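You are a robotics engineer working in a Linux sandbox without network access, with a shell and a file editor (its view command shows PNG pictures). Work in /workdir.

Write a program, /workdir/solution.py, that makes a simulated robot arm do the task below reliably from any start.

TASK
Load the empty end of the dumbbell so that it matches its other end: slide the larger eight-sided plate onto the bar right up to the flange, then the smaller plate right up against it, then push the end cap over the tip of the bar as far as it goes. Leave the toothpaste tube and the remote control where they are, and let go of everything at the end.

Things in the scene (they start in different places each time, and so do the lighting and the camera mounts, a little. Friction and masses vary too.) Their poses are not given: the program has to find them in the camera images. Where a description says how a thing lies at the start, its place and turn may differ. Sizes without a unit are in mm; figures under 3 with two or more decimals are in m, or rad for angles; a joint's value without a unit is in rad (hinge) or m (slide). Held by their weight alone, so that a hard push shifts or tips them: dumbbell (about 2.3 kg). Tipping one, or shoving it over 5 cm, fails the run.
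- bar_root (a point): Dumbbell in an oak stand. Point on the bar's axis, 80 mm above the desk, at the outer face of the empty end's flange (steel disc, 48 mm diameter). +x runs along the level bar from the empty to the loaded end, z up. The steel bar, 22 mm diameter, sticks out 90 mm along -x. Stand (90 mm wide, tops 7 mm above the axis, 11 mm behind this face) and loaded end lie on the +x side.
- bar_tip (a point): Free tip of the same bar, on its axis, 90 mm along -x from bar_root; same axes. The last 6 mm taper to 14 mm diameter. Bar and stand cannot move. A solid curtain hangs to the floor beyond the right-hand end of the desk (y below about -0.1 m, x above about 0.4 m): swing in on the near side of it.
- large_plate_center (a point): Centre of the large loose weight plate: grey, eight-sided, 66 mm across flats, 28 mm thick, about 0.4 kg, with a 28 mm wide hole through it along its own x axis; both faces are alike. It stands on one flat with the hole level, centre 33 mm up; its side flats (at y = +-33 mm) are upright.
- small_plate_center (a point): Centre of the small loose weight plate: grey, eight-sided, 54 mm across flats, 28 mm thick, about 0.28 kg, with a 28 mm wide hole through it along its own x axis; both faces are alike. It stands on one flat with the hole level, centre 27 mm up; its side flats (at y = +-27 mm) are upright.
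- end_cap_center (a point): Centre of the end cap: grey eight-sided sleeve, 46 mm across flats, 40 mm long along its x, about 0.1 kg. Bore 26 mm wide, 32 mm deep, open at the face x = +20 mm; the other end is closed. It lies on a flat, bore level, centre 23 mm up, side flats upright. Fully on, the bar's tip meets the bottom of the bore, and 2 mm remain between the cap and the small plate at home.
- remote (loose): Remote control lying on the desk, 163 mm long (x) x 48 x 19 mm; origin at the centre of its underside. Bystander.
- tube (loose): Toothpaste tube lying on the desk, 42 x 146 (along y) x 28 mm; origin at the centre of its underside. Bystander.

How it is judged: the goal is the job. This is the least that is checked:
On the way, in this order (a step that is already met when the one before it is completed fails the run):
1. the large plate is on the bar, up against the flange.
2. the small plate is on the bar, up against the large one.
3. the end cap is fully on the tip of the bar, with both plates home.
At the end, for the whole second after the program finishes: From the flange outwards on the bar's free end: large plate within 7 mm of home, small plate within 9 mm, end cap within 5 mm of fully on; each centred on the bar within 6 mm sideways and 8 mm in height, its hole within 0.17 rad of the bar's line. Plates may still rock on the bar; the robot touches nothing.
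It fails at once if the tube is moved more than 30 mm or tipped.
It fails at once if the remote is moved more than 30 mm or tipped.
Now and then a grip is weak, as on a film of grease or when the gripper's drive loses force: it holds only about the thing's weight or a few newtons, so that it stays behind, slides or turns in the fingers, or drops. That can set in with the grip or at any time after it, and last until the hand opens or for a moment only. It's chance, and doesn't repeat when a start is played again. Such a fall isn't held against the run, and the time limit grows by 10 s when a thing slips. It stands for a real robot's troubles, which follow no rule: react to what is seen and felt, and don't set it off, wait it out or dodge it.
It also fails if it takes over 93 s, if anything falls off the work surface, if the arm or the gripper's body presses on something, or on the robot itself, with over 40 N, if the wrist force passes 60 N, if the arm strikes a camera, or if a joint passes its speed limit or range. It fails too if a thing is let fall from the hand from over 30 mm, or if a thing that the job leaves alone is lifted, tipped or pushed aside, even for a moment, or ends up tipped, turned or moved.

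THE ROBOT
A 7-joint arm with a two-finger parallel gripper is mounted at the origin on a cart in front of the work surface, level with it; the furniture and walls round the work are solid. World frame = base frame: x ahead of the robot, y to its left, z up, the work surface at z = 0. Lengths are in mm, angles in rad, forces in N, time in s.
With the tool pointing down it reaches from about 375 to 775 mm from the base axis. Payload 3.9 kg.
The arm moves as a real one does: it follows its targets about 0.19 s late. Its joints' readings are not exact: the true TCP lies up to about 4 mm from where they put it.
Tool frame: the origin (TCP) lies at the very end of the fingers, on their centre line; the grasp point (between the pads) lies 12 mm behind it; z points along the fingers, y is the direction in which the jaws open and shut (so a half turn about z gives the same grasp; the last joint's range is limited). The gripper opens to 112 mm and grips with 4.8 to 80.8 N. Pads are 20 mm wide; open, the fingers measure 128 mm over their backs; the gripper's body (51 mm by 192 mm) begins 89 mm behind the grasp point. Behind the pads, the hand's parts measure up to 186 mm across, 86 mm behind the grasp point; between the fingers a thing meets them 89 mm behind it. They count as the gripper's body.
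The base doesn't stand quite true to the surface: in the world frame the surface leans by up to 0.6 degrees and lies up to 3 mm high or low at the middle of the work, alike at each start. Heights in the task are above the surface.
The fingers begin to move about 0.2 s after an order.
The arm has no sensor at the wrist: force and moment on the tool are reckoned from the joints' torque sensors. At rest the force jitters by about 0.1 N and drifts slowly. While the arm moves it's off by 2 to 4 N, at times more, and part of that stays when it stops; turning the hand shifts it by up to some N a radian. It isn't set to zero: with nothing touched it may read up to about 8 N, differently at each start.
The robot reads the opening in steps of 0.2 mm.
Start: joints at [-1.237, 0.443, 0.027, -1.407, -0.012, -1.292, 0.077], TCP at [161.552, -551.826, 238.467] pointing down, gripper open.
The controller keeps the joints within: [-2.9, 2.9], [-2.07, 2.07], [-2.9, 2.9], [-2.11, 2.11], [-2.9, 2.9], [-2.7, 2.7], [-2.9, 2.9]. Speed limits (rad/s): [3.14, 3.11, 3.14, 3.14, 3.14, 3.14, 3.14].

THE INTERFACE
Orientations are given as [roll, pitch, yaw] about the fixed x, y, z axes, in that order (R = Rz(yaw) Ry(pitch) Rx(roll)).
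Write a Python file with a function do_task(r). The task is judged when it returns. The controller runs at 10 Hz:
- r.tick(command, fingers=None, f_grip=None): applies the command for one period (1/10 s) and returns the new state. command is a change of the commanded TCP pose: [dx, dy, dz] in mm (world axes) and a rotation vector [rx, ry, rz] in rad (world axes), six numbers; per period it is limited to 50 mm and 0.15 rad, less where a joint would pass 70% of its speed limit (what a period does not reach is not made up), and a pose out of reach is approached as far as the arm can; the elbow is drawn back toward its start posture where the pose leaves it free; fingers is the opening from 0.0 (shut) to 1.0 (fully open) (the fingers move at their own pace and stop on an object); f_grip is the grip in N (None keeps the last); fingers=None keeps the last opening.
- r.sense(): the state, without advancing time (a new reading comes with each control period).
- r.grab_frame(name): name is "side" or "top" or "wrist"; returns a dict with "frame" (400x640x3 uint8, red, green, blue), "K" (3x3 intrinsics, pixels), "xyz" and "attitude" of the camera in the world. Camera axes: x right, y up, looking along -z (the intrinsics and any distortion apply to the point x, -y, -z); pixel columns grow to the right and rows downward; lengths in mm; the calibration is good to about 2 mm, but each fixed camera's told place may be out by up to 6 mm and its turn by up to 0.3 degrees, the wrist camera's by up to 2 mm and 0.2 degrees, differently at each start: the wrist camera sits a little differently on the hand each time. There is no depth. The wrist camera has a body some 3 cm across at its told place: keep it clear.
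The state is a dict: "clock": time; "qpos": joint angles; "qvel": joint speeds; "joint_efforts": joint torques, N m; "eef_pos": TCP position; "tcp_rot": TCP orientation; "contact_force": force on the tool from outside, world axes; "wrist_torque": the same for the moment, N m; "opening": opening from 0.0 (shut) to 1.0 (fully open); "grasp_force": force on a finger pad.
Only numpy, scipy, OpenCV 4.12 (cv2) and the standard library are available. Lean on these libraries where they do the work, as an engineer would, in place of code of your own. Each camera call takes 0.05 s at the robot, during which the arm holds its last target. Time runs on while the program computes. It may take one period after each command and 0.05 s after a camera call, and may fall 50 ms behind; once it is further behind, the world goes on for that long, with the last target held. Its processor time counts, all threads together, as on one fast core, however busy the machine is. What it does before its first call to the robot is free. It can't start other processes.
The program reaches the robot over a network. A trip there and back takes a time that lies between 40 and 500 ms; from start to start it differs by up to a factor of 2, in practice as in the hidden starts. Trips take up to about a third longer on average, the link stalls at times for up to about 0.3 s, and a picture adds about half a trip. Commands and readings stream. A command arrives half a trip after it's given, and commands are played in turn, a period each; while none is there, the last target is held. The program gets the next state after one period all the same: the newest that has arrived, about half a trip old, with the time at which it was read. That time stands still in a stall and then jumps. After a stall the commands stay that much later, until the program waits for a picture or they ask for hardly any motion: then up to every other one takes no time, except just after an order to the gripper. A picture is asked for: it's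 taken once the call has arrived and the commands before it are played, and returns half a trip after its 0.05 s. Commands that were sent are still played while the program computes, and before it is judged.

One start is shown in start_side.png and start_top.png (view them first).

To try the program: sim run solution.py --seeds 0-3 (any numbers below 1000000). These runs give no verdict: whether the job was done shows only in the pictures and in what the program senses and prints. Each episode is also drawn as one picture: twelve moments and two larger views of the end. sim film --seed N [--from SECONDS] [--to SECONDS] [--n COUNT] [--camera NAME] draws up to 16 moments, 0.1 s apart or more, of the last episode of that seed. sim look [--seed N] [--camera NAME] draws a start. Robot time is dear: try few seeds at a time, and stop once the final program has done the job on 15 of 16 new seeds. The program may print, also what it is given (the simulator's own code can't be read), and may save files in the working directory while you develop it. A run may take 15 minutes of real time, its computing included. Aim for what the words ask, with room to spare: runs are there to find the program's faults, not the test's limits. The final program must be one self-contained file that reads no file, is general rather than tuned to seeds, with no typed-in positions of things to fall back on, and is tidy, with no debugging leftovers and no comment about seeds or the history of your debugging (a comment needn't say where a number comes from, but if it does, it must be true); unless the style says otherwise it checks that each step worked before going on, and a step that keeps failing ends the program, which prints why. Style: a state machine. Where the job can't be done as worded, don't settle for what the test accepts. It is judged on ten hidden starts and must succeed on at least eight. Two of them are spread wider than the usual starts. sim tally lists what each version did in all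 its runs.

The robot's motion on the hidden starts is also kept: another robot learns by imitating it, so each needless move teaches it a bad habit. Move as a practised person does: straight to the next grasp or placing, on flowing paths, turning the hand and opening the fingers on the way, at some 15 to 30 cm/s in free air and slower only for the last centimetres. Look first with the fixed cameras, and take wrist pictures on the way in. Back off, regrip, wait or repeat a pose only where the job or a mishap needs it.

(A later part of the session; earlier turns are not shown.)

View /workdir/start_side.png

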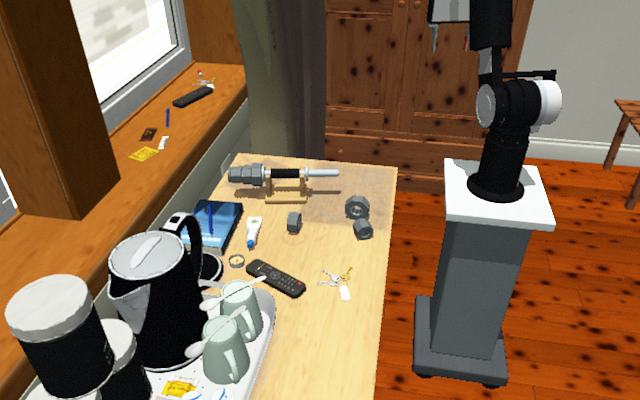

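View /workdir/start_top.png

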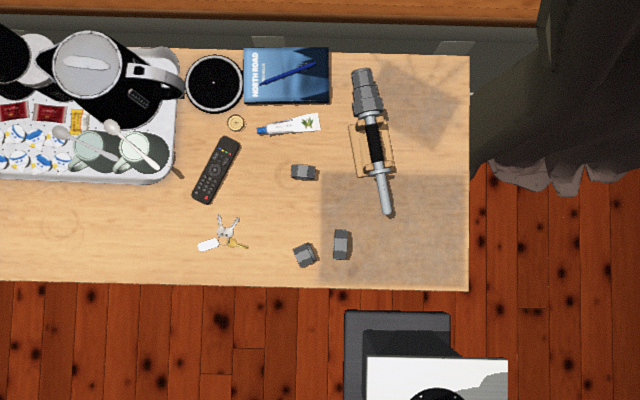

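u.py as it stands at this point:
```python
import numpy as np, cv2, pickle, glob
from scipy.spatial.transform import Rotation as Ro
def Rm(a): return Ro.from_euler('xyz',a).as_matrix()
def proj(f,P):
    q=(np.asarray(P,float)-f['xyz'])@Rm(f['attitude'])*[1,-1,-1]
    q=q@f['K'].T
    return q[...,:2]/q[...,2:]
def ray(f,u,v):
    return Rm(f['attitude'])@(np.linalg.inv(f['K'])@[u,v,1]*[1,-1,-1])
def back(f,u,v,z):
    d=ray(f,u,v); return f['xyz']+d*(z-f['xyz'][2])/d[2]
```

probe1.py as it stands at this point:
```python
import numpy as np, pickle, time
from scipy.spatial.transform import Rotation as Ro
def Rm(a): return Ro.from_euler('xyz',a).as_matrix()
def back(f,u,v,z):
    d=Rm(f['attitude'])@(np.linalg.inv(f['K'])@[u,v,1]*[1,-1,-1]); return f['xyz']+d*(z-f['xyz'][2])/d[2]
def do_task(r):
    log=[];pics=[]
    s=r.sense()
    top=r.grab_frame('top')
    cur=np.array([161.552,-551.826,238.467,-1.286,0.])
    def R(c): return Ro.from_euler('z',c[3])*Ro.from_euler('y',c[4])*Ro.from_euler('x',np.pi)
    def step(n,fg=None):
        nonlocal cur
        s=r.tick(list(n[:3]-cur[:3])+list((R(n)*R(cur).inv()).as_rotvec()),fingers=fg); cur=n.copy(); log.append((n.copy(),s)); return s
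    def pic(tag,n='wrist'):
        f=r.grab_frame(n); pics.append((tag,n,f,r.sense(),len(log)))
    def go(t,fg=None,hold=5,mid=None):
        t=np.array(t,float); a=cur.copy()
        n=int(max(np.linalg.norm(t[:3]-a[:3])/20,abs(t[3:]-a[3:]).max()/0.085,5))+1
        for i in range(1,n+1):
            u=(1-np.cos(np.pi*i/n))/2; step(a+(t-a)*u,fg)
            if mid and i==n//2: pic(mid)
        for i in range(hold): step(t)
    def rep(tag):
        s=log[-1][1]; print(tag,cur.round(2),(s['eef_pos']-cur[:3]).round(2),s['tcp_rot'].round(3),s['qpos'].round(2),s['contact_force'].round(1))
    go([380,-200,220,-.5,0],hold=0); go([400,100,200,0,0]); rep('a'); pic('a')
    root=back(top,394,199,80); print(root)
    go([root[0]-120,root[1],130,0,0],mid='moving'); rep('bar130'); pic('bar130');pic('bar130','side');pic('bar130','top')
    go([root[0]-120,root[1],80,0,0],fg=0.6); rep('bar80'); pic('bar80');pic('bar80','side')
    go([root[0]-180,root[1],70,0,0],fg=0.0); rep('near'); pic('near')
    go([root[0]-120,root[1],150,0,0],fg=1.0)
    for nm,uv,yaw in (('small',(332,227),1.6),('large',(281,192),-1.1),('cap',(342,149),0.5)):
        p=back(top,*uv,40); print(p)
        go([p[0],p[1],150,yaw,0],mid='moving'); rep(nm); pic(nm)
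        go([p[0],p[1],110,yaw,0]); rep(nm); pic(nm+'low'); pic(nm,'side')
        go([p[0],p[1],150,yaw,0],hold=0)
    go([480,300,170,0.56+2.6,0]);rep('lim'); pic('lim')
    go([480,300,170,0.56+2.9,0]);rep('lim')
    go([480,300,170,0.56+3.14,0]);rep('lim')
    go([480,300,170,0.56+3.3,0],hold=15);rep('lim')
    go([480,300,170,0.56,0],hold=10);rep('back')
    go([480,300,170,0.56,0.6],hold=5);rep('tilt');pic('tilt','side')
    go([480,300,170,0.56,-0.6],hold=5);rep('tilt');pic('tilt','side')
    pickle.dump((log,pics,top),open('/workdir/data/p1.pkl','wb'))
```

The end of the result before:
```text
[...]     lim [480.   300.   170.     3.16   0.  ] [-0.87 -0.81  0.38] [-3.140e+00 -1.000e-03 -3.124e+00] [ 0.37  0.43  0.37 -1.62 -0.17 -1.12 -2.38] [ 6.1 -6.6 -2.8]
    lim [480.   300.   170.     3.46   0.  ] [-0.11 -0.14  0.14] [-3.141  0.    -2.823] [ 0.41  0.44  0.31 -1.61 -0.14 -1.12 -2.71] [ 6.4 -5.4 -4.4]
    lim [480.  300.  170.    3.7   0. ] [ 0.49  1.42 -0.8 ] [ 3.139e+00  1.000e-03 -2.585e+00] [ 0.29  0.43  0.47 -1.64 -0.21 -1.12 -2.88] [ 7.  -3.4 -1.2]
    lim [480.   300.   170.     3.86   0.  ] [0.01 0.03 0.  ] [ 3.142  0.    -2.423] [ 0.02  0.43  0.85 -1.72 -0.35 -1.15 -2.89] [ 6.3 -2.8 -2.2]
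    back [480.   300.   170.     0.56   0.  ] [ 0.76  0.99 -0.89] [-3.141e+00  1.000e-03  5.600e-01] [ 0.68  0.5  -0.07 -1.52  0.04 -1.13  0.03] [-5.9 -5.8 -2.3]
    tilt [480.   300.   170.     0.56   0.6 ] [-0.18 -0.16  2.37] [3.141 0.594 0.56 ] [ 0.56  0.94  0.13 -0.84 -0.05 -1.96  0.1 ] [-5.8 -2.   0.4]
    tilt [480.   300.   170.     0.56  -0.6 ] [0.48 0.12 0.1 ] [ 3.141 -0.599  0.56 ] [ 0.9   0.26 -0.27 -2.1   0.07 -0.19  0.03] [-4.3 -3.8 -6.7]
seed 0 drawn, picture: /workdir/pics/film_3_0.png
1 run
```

```bash
cd /workdir; python3 -c "
from u import *
log,pics,top=pickle.load(open('data/p1.pkl','rb'))
ims=[]
for t,n,f,s,i in pics:
    im=f['frame'][...,::-1].copy(); cv2.putText(im,t,(5,20),0,.7,(0,255,0),2); ims.append((n,im))
    if n=='wrist':
        R=Rm(s['tcp_rot']); print(t,round(s['clock'],2),round(log[i-1][1]['clock'],2),(R.T@(f['xyz']-s['eef_pos'])).round(2),Ro.from_matrix(R.T@Rm(f['attitude'])).as_euler('xyz').round(4))
w=[i for n,i in ims if n=='wrist']; print(len(w))
w=[w[i] for i in (0,1,2,3,4,5,6,7,9,10,12,13)]
cv2.imwrite('m.png',np.vstack([np.hstack(w[i:i+3]) for i in range(0,12,3)]))
w=[i for n,i in ims if n!='wrist']
cv2.imwrite('m2.png',np.vstack([np.hstack(w[i:i+2]) for i in range(0,8,2)]))
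for c,s in log[:130]: print(round(s['clock'],2),c.round(1),(s['eef_pos']-c[:3]).round(1),s['contact_force'].round(1),round(s['opening'],3))
"
```

View /workdir/m.png

View /workdir/m2.png

```text
a 4.42 4.3 [  73.39    8.14 -191.11] [ 2.9030e+00 -1.0000e-03  1.5717e+00]
moving 4.83 4.72 [  78.18   14.11 -200.94] [2.9059e+00 3.0000e-04 1.5703e+00]
bar130 5.75 5.63 [  74.09    7.95 -191.75] [ 2.9047e+00 -6.0000e-04  1.5708e+00]
bar80 7.19 7.08 [  73.68    7.97 -191.34] [ 2.9037e+00 -6.0000e-04  1.5706e+00]
near 8.52 8.4 [  73.66    7.94 -191.17] [ 2.9038e+00 -4.0000e-04  1.5704e+00]
moving 10.63 10.52 [  65.44   19.27 -191.15] [ 2.9031e+00 -3.0000e-04  1.6609e+00]
small 12.25 12.13 [  73.43    8.04 -191.33] [ 2.9036e+00 -3.0000e-04  1.5718e+00]
smalllow 13.46 13.35 [  73.57    8.1  -191.35] [ 2.9036e+00 -3.0000e-04  1.5708e+00]
moving 15.89 15.78 [  70.19    4.15 -191.23] [ 2.9034e+00 -4.0000e-04  1.4852e+00]
large 18.18 18.0 [  73.4     7.93 -190.73] [2.9038e+00 9.0000e-04 1.5705e+00]
largelow 19.4 19.28 [  73.56    8.13 -192.13] [ 2.9029e+00 -1.9000e-03  1.5708e+00]
moving 21.13 21.02 [  63.73   10.52 -191.16] [ 2.9033e+00 -3.0000e-04  1.6601e+00]
cap 22.75 22.63 [  73.48    9.04 -191.6 ] [2.904  0.     1.5719]
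caplow 23.97 23.85 [  73.75    8.1  -191.48] [ 2.9039e+00 -4.0000e-04  1.5707e+00]
lim 28.63 28.38 [  73.88    7.9  -190.42] [ 2.9053e+00 -1.7000e-03  1.5707e+00]
15
0.2 [ 162.8 -549.9  238.4   -1.3    0. ] [-1.3 -1.6 -0.5] [ 1.7  1.4 -2.5] 1.0
0.3 [ 166.4 -544.   238.1   -1.3    0. ] [-4.9 -7.4 -0.2] [ 1.7  1.4 -2.4] 1.0
0.4 [ 172.4 -534.4  237.6   -1.2    0. ] [-10.9 -15.4   0.3] [ 1.7  0.8 -1.9] 1.0
0.5 [ 180.5 -521.3  236.9   -1.2    0. ] [-16.6 -23.5   0.6] [ 1.1  0.3 -3.9] 1.0
0.6 [ 190.7 -504.9  236.    -1.2    0. ] [-21.4 -31.1   1.3] [ 0.9  0.8 -4.1] 1.0
0.7 [ 202.7 -485.6  235.    -1.1    0. ] [-24.4 -37.9   1.9] [-0.   1.5 -3.8] 1.0
0.8 [ 216.2 -463.9  233.9   -1.1    0. ] [-27.5 -44.2   2.4] [ 0.4  2.3 -2.9] 1.0
0.9 [ 230.9 -440.2  232.6   -1.     0. ] [-30.8 -49.8   2.8] [ 0.6  2.  -3.7] 1.0
1.0 [ 246.5 -415.1  231.3   -1.     0. ] [-33.4 -54.3   3.1] [ 0.1  2.  -3.6] 1.0
1.1 [ 262.6 -389.1  229.9   -0.9    0. ] [-35.1 -57.5   3.4] [-0.4  1.4 -3.5] 1.0
1.2 [ 278.9 -362.8  228.5   -0.9    0. ] [-36.1 -59.5   3.6] [ 0.4  2.5 -3.6] 1.0
1.3 [ 295.1 -336.8  227.2   -0.8    0. ] [-36.4 -60.1   3.7] [-2.2  1.5 -2.1] 1.0
1.4 [ 310.7 -311.6  225.9   -0.7    0. ] [-35.8 -59.3   3.8] [-1.2  3.8 -4.3] 1.0
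1.5 [ 325.4 -288.   224.6   -0.7    0. ] [-34.5 -57.2   3.7] [-1.7  3.1 -3.4] 1.0
1.6 [ 338.9 -266.2  223.5   -0.6    0. ] [-32.5 -53.7   3.5] [-1.4  3.1 -4.2] 1.0
1.7 [ 350.8 -247.   222.5   -0.6    0. ] [-29.8 -49.1   3.3] [-3.7  0.9 -3.1] 1.0
1.8 [ 361.  -230.6  221.6   -0.6    0. ] [-26.4 -43.3   3. ] [-2.   0.4 -3.3] 1.0
1.9 [ 369.2 -217.4  220.9   -0.5    0. ] [-22.4 -36.6   2.6] [-2.1  0.8 -3.5] 1.0
2.0 [ 375.1 -207.8  220.4   -0.5    0. ] [-18.  -29.    2.2] [-3.2  2.3 -4.8] 1.0
2.1 [ 378.8 -202.   220.1   -0.5    0. ] [-13.1 -20.7   1.7] [-4.2  1.3 -4.5] 1.0
2.2 [ 380.  -200.   220.    -0.5    0. ] [ -7.8 -12.2   1.5] [-3.7  2.5 -3.5] 1.0
2.3 [ 380.2 -197.1  219.8   -0.5    0. ] [-3.4 -7.6  1.7] [-5.2  2.5 -3.1] 1.0
2.4 [ 380.8 -188.6  219.2   -0.5    0. ] [ -0.9 -10.8   2.3] [-4.   1.4 -4.9] 1.0
2.5 [ 381.7 -174.7  218.3   -0.5    0. ] [ -0.7 -21.5   3.1] [-3.5 -0.2 -4.6] 1.0
2.6 [ 382.9 -156.1  217.1   -0.4    0. ] [ -2.  -33.4   1.9] [-2.9 -0.  -4.1] 1.0
2.7 [ 384.4 -133.3  215.6   -0.4    0. ] [ -3.2 -44.3   1.3] [-4.1 -0.4 -4.5] 1.0
2.8 [ 3.862e+02 -1.074e+02  2.138e+02 -3.000e-01  0.000e+00] [ -4.7 -55.1   2.1] [-4.1 -1.  -3.4] 1.0
2.9 [ 3.88e+02 -7.93e+01  2.12e+02 -3.00e-01  0.00e+00] [ -5.1 -62.8   2.8] [-3.1 -0.1 -3.1] 1.0
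3.0 [ 3.9e+02 -5.0e+01  2.1e+02 -2.0e-01  0.0e+00] [ -4.9 -67.4   3.2] [-3.8 -0.1 -4.1] 1.0
3.1 [ 3.92e+02 -2.07e+01  2.08e+02 -2.00e-01  0.00e+00] [ -4.5 -69.8   3.5] [-4.  -0.2 -3.2] 1.0
3.2 [ 3.938e+02  7.400e+00  2.062e+02 -2.000e-01  0.000e+00] [ -4.1 -69.6   3.6] [-5.3 -0.5 -3.2] 1.0
3.3 [ 3.956e+02  3.330e+01  2.044e+02 -1.000e-01  0.000e+00] [ -3.7 -66.7   3.5] [-5.8 -0.1 -4.6] 1.0
3.4 [ 3.971e+02  5.610e+01  2.029e+02 -1.000e-01  0.000e+00] [ -3.2 -61.1   3.4] [-6.6  0.  -3. ] 1.0
3.5 [398.3  74.7 201.7  -0.    0. ] [ -2.7 -52.9   4.3] [-5.7  0.8 -2.9] 1.0
3.6 [399.2  88.6 200.8  -0.    0. ] [ -3.6 -43.1   4.1] [-5.7 -1.6 -4.4] 1.0
3.7 [399.8  97.1 200.2  -0.    0. ] [ -5.  -32.7   2.3] [-5.7 -0.4 -3.9] 1.0
3.8 [400. 100. 200.   0.   0.] [ -4.4 -20.5   1.3] [-5.7 -1.9 -2.9] 1.0
3.9 [400. 100. 200.   0.   0.] [-3.5 -9.   0.7] [-5.7 -1.6 -3.2] 1.0
4.0 [400. 100. 200.   0.   0.] [-2.1 -1.9  0.5] [-7.   0.3 -2.5] 1.0
4.1 [400. 100. 200.   0.   0.] [-1.2 -0.6  0.1] [-6.6  0.  -2.9] 1.0
4.2 [400. 100. 200.   0.   0.] [-0.6 -0.6 -0. ] [-6.3  0.2 -2.9] 1.0
4.3 [400. 100. 200.   0.   0.] [-0.1 -0.6 -0. ] [-5.5 -0.2 -3.4] 1.0
4.52 [397.9 103.1 195.3   0.    0. ] [ 2.5 -4.   4.7] [-6.  -0.7 -3.5] 1.0
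4.62 [392.1 111.6 182.5   0.    0. ] [  8.4 -11.7  17. ] [-7.2 -1.1 -3.4] 1.0
4.72 [384.2 123.1 165.    0.    0. ] [ 17.  -18.9  31.3] [-4.9 -1.3 -1.1] 1.0
4.93 [376.3 134.7 147.5   0.    0. ] [ 11.9 -14.5  24.6] [-5.8  0.  -4.6] 1.0
5.03 [370.5 143.2 134.7   0.    0. ] [ 14.  -17.1  29.2] [-4.9 -2.1 -1.7] 1.0
5.13 [368.4 146.3 130.    0.    0. ] [ 10.7 -12.4  21.9] [-5.8 -2.  -3.1] 1.0
5.23 [368.4 146.3 130.    0.    0. ] [ 5.1 -5.2 10.7] [-5.7 -1.3 -2.7] 1.0
5.33 [368.4 146.3 130.    0.    0. ] [ 1.9 -1.4  4. ] [-6.  -0.4 -5.1] 1.0
5.42 [368.4 146.3 130.    0.    0. ] [ 0.9 -0.3  1.6] [-5.7 -1.4 -3.2] 1.0
5.53 [368.4 146.3 130.    0.    0. ] [ 0.7 -0.4  0.7] [-5.3 -1.9 -3.4] 1.0
5.63 [368.4 146.3 130.    0.    0. ] [ 0.1 -1.1  0.1] [-5.8 -1.4 -3.4] 1.0
6.08 [368.4 146.3 126.7   0.    0. ] [-0.7 -0.5  3. ] [-5.3 -0.9 -3.8] 1.0
6.17 [368.4 146.3 117.5   0.    0. ] [-0.2 -0.1 11.7] [-5.1 -0.8 -3.5] 1.0
6.28 [368.4 146.3 105.    0.    0. ] [ 1.   0.5 21.4] [-5.1 -1.  -3.8] 0.968
6.38 [368.4 146.3  92.5   0.    0. ] [ 3.3  1.6 27.4] [-3.6 -0.6 -2.3] 0.871
6.47 [368.4 146.3  83.3   0.    0. ] [ 3.   1.7 25.7] [-5.8 -0.6 -2.2] 0.761
6.58 [368.4 146.3  80.    0.    0. ] [ 2.6  1.6 17.6] [-5.7 -0.5 -3.1] 0.649
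6.67 [368.4 146.3  80.    0.    0. ] [2.2 1.2 8.4] [-6.1  0.2 -3.3] 0.607
6.78 [368.4 146.3  80.    0.    0. ] [1.4 0.8 3.1] [-6.5 -0.3 -3.9] 0.6
6.88 [368.4 146.3  80.    0.    0. ] [0.8 0.7 1.2] [-6.9  0.2 -4.1] 0.6
6.97 [368.4 146.3  80.    0.    0. ] [0.7 0.6 0.7] [-6.9  0.1 -3.3] 0.6
7.08 [368.4 146.3  80.    0.    0. ] [0.5 0.3 0.5] [-6.9 -0.1 -3.6] 0.6
7.4 [364.3 146.3  79.3   0.    0. ] [ 4.  -0.   0.7] [-6.2 -0.3 -3.7] 0.6
7.5 [353.4 146.3  77.5   0.    0. ] [14.3  0.3  2.5] [-5.  -0.3 -3.6] 0.6
7.6 [338.4 146.3  75.    0.    0. ] [25.2  0.6  4.1] [-3.5 -0.2 -3.9] 0.569
7.7 [323.4 146.3  72.5   0.    0. ] [30.6  0.7  4.6] [-4.  -0.2 -3.9] 0.469
7.8 [312.4 146.3  70.7   0.    0. ] [27.7  0.3  3.5] [-4.9 -0.7 -3.4] 0.359
7.9 [308.4 146.3  70.    0.    0. ] [18.  -0.3  1.4] [-6.8 -1.4 -2.8] 0.249
8.0 [308.4 146.3  70.    0.    0. ] [10.1 -0.5  0.1] [-6.  -1.5 -2.7] 0.137
8.1 [308.4 146.3  70.    0.    0. ] [ 5.5 -0.3 -0.2] [-4.6 -0.2 -3. ] 0.032
8.2 [308.4 146.3  70.    0.    0. ] [ 3.5  0.4 -0.1] [-4.9 -1.1 -2.7] 0.004
8.3 [308.4 146.3  70.    0.    0. ] [2.2 0.8 0.1] [-5.7 -1.3 -2.2] 0.004
8.4 [308.4 146.3  70.    0.    0. ] [1.7 0.8 0.3] [-6.1 -1.6 -1.9] 0.004
8.62 [312.4 146.3  75.4   0.    0. ] [-2.8  0.4 -5. ] [-5.7 -1.8 -2.2] 0.004
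8.72 [323.4 146.3  90.    0.    0. ] [-15.1  -0.2 -19.4] [-5.1 -1.3 -2.3] 0.004
8.82 [338.4 146.3 110.    0.    0. ] [-30.7  -2.2 -36.2] [-7.6 -0.7 -4.3] 0.034
8.92 [353.4 146.3 130.    0.    0. ] [-36.4  -1.4 -45.4] [-6.3 -2.  -3.4] 0.133
9.01 [364.3 146.3 144.6   0.    0. ] [-36.    0.4 -45.3] [-7.8 -2.5 -3.3] 0.235
9.12 [368.4 146.3 150.    0.    0. ] [-25.1   1.3 -31.6] [-5.8 -1.8 -2.7] 0.355
9.22 [368.4 146.3 150.    0.    0. ] [-14.1   1.4 -17.4] [-5.8 -1.8 -2.1] 0.467
9.32 [368.4 146.3 150.    0.    0. ] [-7.3  0.2 -8.7] [-5.3 -0.3 -1.8] 0.577
9.42 [368.4 146.3 150.    0.    0. ] [-3.2 -1.9 -3.7] [-5.5 -2.1 -4.1] 0.689
9.45 [368.4 146.3 150.    0.    0. ] [-2.5 -1.8 -2.8] [-6.1 -1.6 -3.9] 0.727
9.62 [368.4 146.3 150.    0.    0. ] [-1.2 -0.6 -0.9] [-5.7 -2.2 -4. ] 0.913
9.72 [368.8 147.2 150.    0.    0. ] [-1.2 -1.3 -0.3] [-6.  -3.  -4.1] 0.987
9.81 [370.  149.9 150.    0.    0. ] [-2.2 -3.7  0.1] [-5.7 -3.4 -3.4] 0.998
9.92 [3.719e+02 1.544e+02 1.500e+02 1.000e-01 0.000e+00] [-4.  -7.2  0.1] [-5.6 -3.4 -1.6] 1.0
10.02 [3.746e+02 1.605e+02 1.500e+02 2.000e-01 0.000e+00] [ -6.3 -11.3  -0.3] [-7.7 -3.8 -3.3] 1.0
10.12 [3.779e+02 1.680e+02 1.500e+02 3.000e-01 0.000e+00] [ -7.4 -14.6  -0.3] [-5.  -1.1 -2.6] 1.0
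10.22 [381.7 176.8 150.    0.4   0. ] [ -8.6 -17.8  -0.3] [-6.2 -4.  -4.1] 1.0
10.32 [386.  186.6 150.    0.5   0. ] [ -9.5 -20.5  -0.3] [-6.2 -4.  -2.4] 1.0
10.42 [390.6 197.1 150.    0.6   0. ] [ -9.9 -22.6  -0.3] [-6.3 -3.6 -3. ] 1.0
10.52 [395.4 208.  150.    0.7   0. ] [ -9.9 -24.   -0.3] [-7.2 -3.9 -3.9] 1.0
10.73 [400.3 219.2 150.    0.9   0. ] [ -5.9 -14.7  -0.1] [-6.9 -4.8 -2.6] 1.0
10.82 [405.1 230.1 150.    1.    0. ] [ -8.4 -21.5   0.2] [-7.  -6.9 -1.9] 1.0
10.93 [409.7 240.7 150.    1.1   0. ] [ -8.9 -23.1   1.2] [-6.7 -6.6 -5.4] 1.0
11.03 [414.  250.4 150.    1.2   0. ] [ -8.7 -22.3   2.6] [-6.  -7.2 -4.1] 1.0
11.13 [417.8 259.2 150.    1.3   0. ] [ -7.8 -20.5   3.9] [-6.3 -8.4 -2.9] 1.0
11.23 [421.1 266.7 150.    1.4   0. ] [ -6.8 -18.2   4.2] [-5.5 -8.7 -3.9] 1.0
11.33 [423.8 272.8 150.    1.5   0. ] [ -5.6 -15.3   4.2] [-5.4 -9.1 -4.3] 1.0
11.43 [425.8 277.3 150.    1.6   0. ] [ -4.2 -12.    4.3] [-3.2 -8.8 -4.3] 1.0
11.53 [427.  280.  150.    1.6   0. ] [-2.6 -8.2  4.3] [-3.3 -8.6 -2.1] 1.0
11.63 [427.4 280.9 150.    1.6   0. ] [-0.8 -4.2  4.4] [-3.9 -9.6 -2.4] 1.0
11.73 [427.4 280.9 150.    1.6   0. ] [ 0.5 -1.   4.3] [ -1.7 -10.2  -2.9] 1.0
11.83 [427.4 280.9 150.    1.6   0. ] [ 0.7 -0.   3.2] [ -1.8 -10.   -3.9] 1.0
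11.93 [427.4 280.9 150.    1.6   0. ] [0.5 0.1 1.8] [-0.6 -9.7 -3.6] 1.0
12.03 [427.4 280.9 150.    1.6   0. ] [0.4 0.1 0.9] [ -1.1 -10.5  -4.2] 1.0
12.13 [427.4 280.9 150.    1.6   0. ] [0.4 0.3 0.6] [ -1.3 -10.2  -3.9] 1.0
12.35 [427.4 280.9 147.3   1.6   0. ] [0.7 0.5 3. ] [-1.8 -9.6 -3.7] 1.0
12.45 [427.4 280.9 140.    1.6   0. ] [ 0.8  0.6 10.3] [-2.  -9.7 -3.7] 1.0
12.55 [427.4 280.9 130.    1.6   0. ] [ 0.6  0.6 18.4] [-1.6 -9.4 -2.5] 1.0
12.65 [427.4 280.9 120.    1.6   0. ] [ 0.6  0.5 21.8] [-2.  -9.2 -2.9] 1.0
12.75 [427.4 280.9 112.7   1.6   0. ] [ 0.3  0.2 20. ] [-2.7 -8.6 -1.9] 1.0
12.85 [427.4 280.9 110.    1.6   0. ] [ 0.2 -0.2 13.2] [-2.1 -9.7 -2.5] 1.0
12.95 [427.4 280.9 110.    1.6   0. ] [-0.1 -0.4  5.8] [ -2.2 -11.4  -3. ] 1.0
13.05 [427.4 280.9 110.    1.6   0. ] [-0.1 -0.4  1.9] [ -1.6 -10.7  -2.9] 1.0
13.15 [427.4 280.9 110.    1.6   0. ] [-0.1 -0.1  0.7] [ -1.5 -10.2  -2.5] 1.0
13.25 [427.4 280.9 110.    1.6   0. ] [-0.2  0.2  0.2] [ -2.2 -10.6  -2.6] 1.0
13.35 [427.4 280.9 110.    1.6   0. ] [-0.2  0.2 -0.1] [ -2.8 -10.9  -2.3] 1.0
13.68 [427.4 280.9 112.7   1.6   0. ] [-0.2 -0.1 -3.3] [ -3.3 -10.5  -2.4] 1.0
13.78 [427.4 280.9 120.    1.6   0. ] [ -0.1  -0.1 -10.6] [ -3.1 -10.4  -2.5] 1.0
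13.88 [427.4 280.9 130.    1.6   0. ] [ -0.7  -0.7 -20.3] [-2.9 -8.7 -2.7] 1.0
13.98 [427.4 280.9 140.    1.6   0. ] [ -2.5  -2.  -25.3] [-4.5 -9.2 -3. ] 1.0
14.08 [427.4 280.9 147.3   1.6   0. ] [ -1.3  -1.1 -22.3] [-3.3 -9.3 -3.1] 1.0
14.18 [427.4 280.9 150.    1.6   0. ] [ -0.4  -0.4 -15.1] [-2.8 -9.7 -2.2] 1.0
14.28 [427.6 281.2 150.    1.6   0. ] [-0.1 -0.2 -6.4] [-3.5 -9.9 -2.8] 1.0
14.38 [428.1 282.1 150.    1.6   0. ] [-0.6 -1.  -2.2] [ -3.2 -10.4  -2.9] 1.0
14.48 [429.  283.4 150.    1.5   0. ] [-1.4 -2.1 -0.8] [ -2.8 -11.   -3.3] 1.0
```

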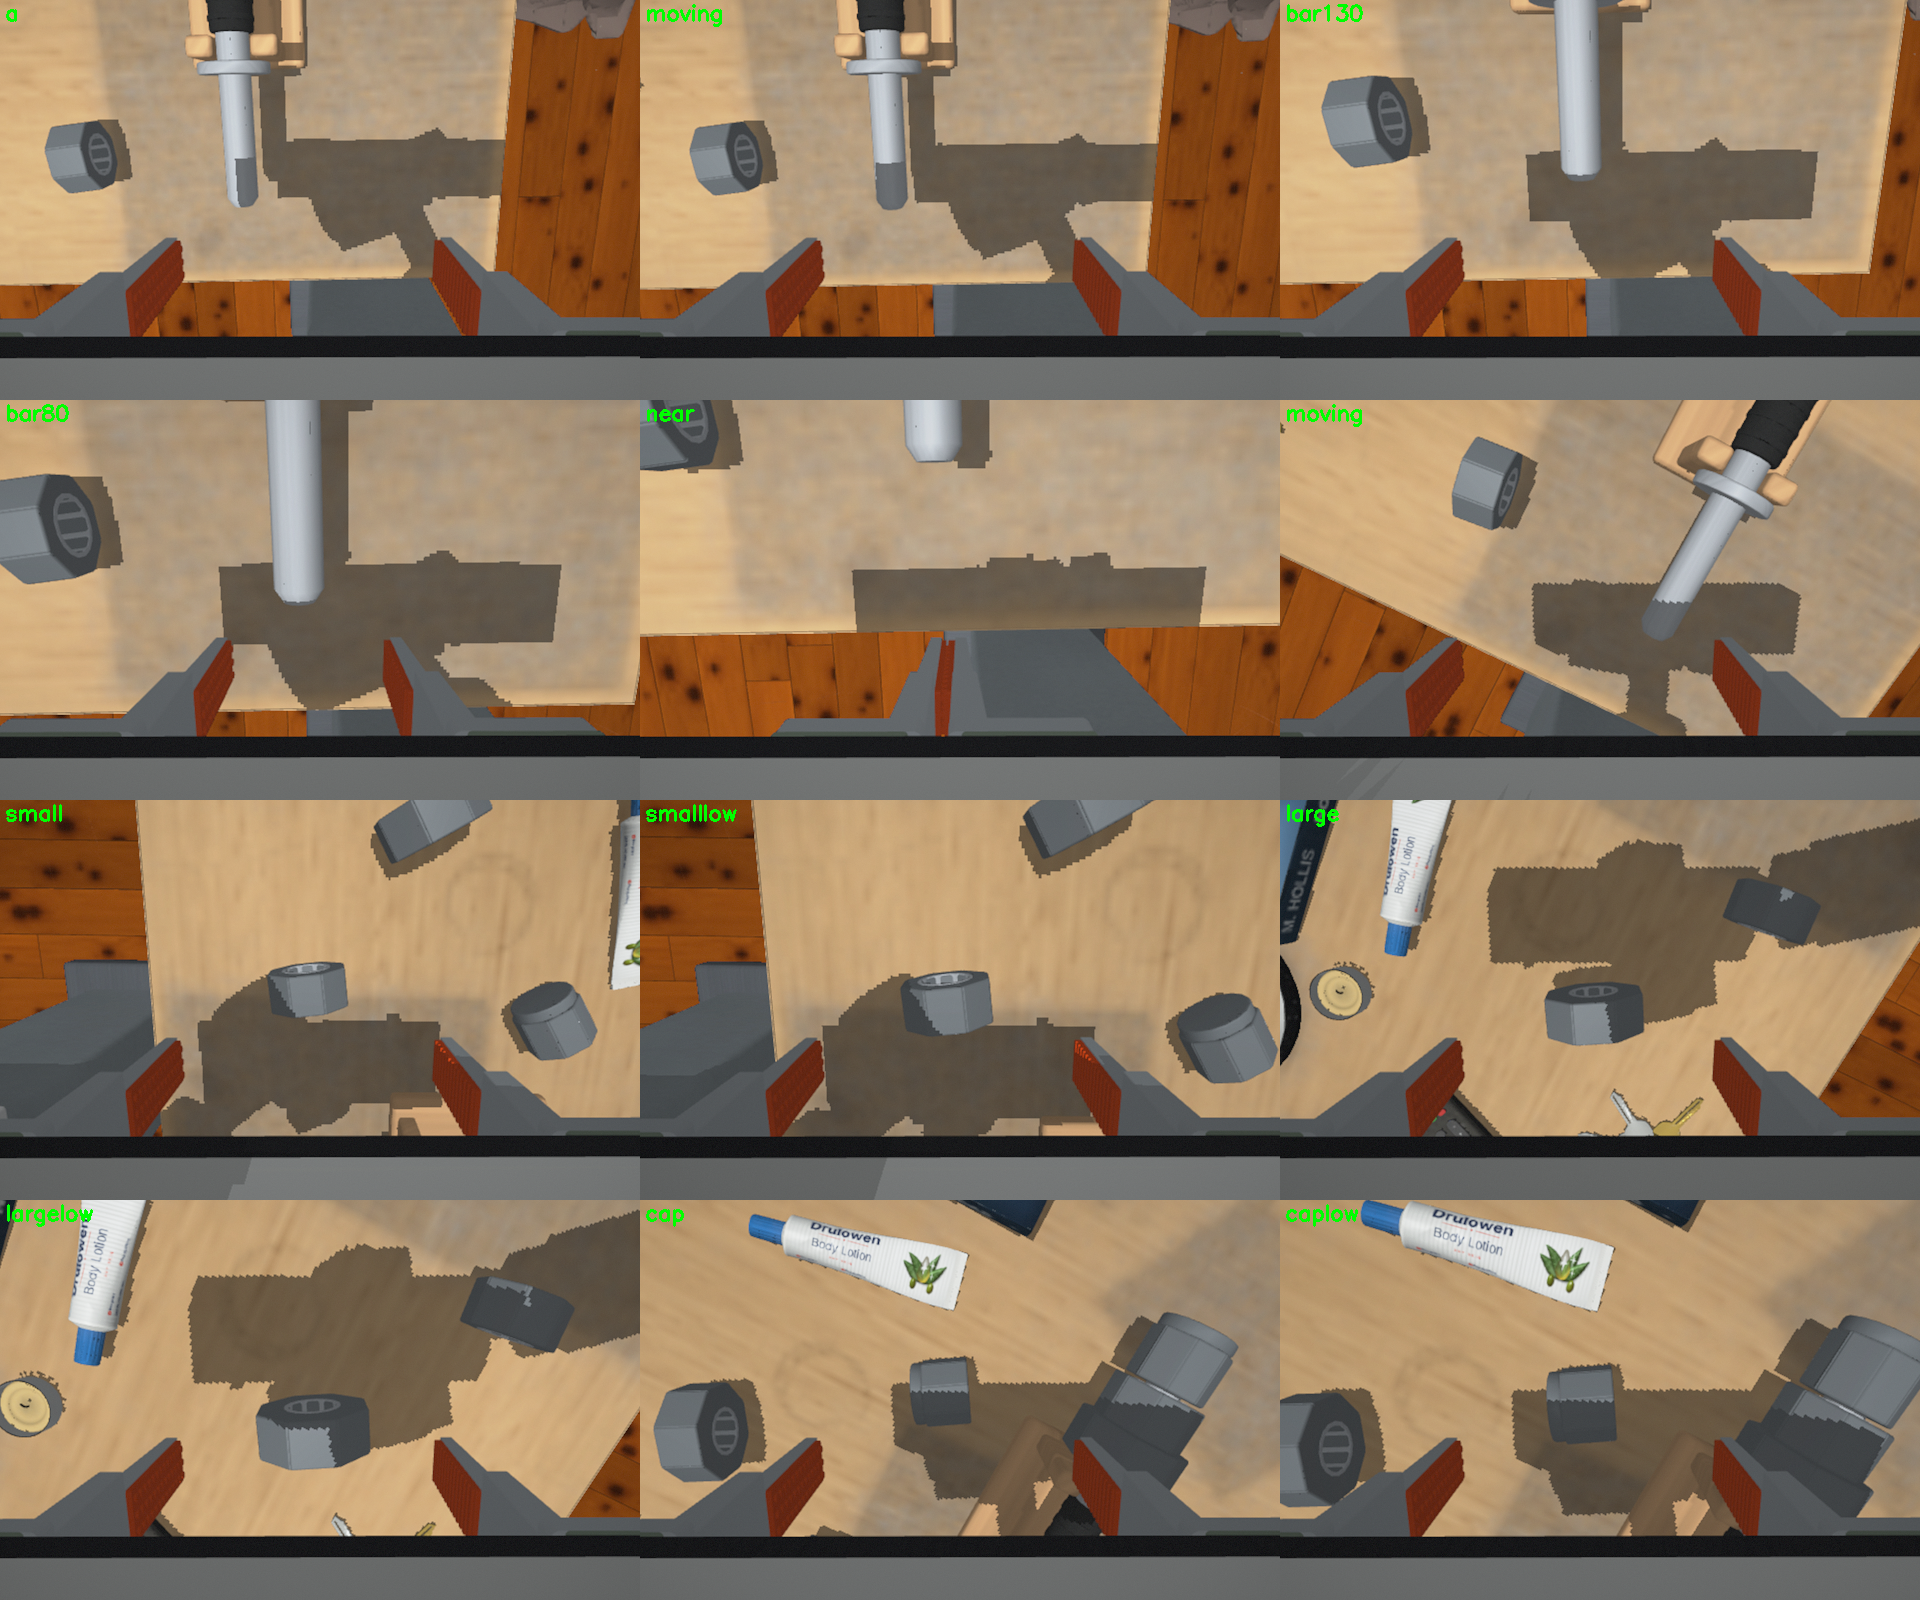

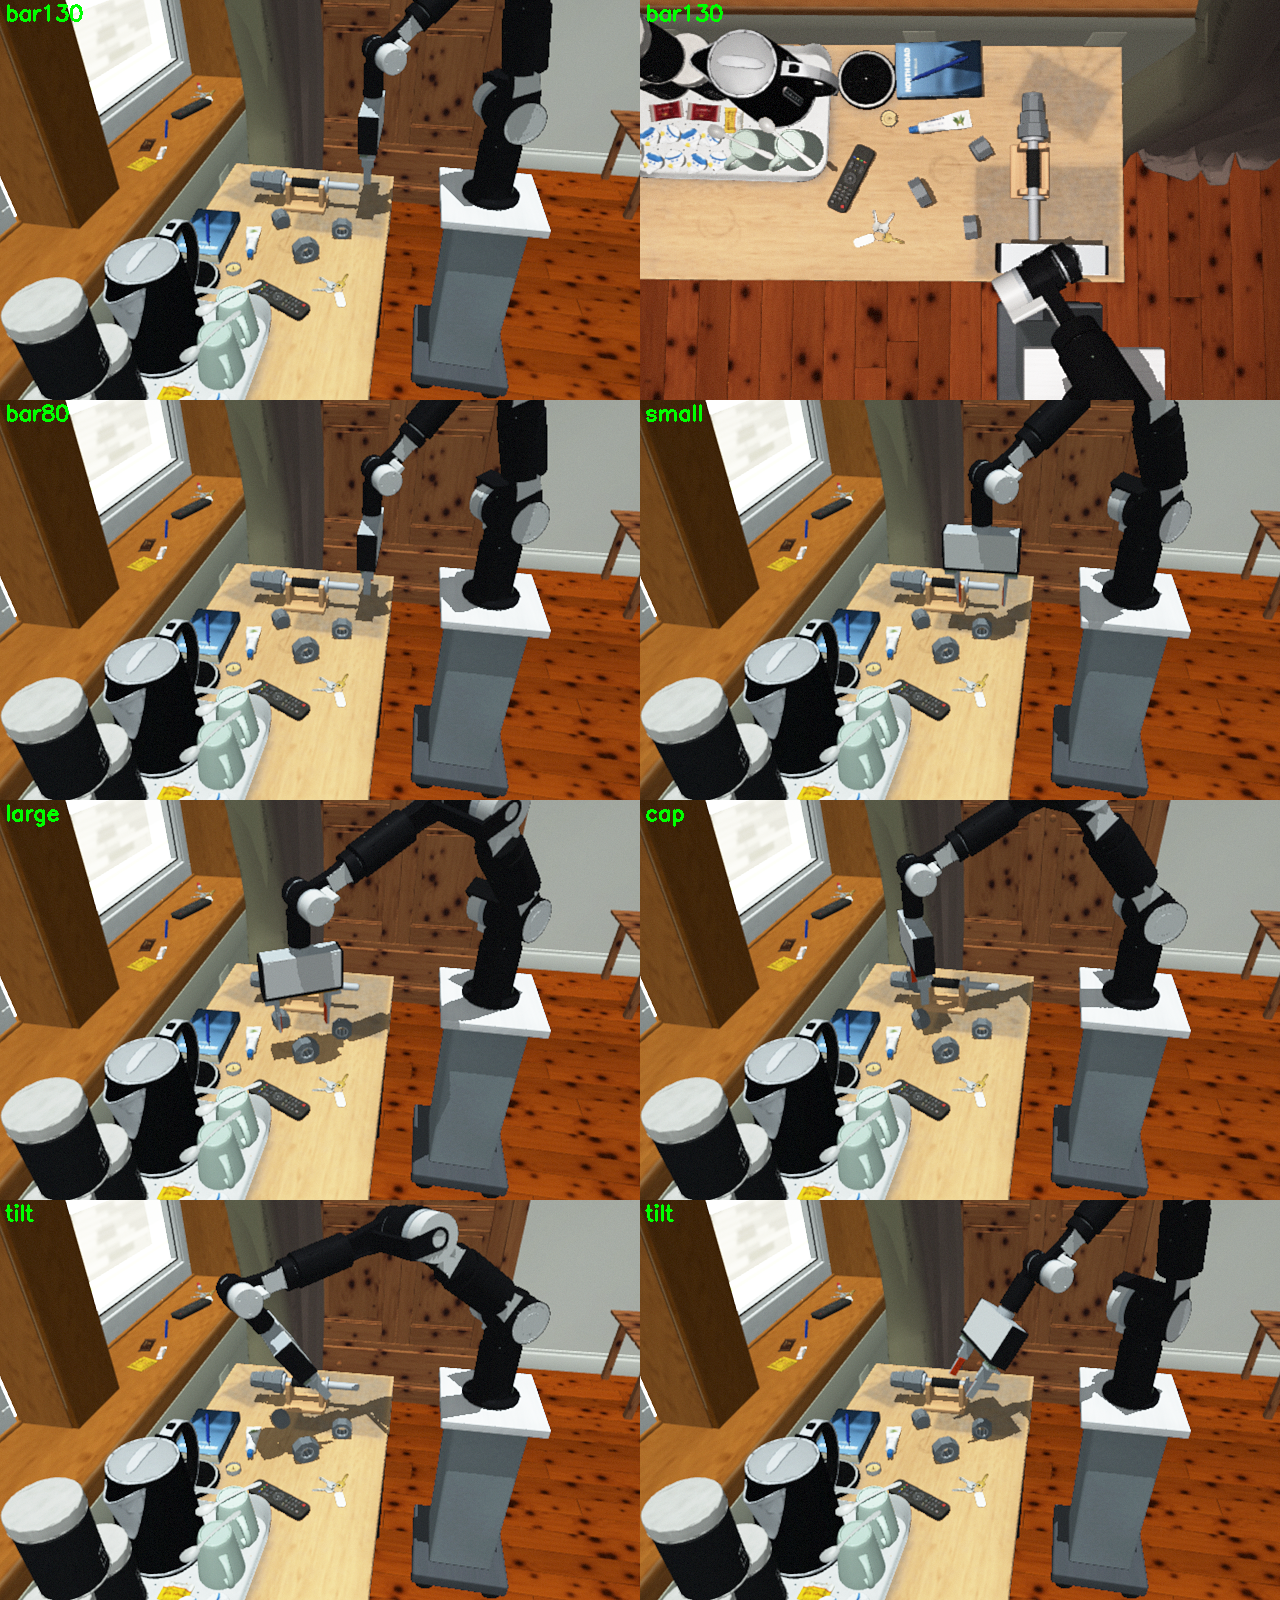

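```bash
cd /workdir; python3 -c "
from u import *
log,pics,top=pickle.load(open('data/p1.pkl','rb'))
W={(t,n):f['frame'][...,::-1] for t,n,f,s,i in pics}
def c(k,x,y,w=160): return cv2.resize(W[k][y:y+w,x:x+w],(480,480),interpolation=cv2.INTER_CUBIC)
a=[c(('bar80','wrist'),0,50),c(('smalllow','wrist'),480,160),c(('caplow','wrist'),220,130),c(('caplow','wrist'),480,90),
c(('a','wrist'),160,0),c(('bar80','wrist'),220,100),c(('bar130','top'),310,130,60),c(('bar130','top'),260,170,90),
c(('bar130','side'),240,150,130),c(('small','side'),230,100,120),c(('cap','side'),230,120,110),c(('near','wrist'),230,200)]
cv2.imwrite('m.png',np.vstack([np.hstack(a[i:i+4]) for i in range(0,12,4)]))
"
```

View /workdir/m.png

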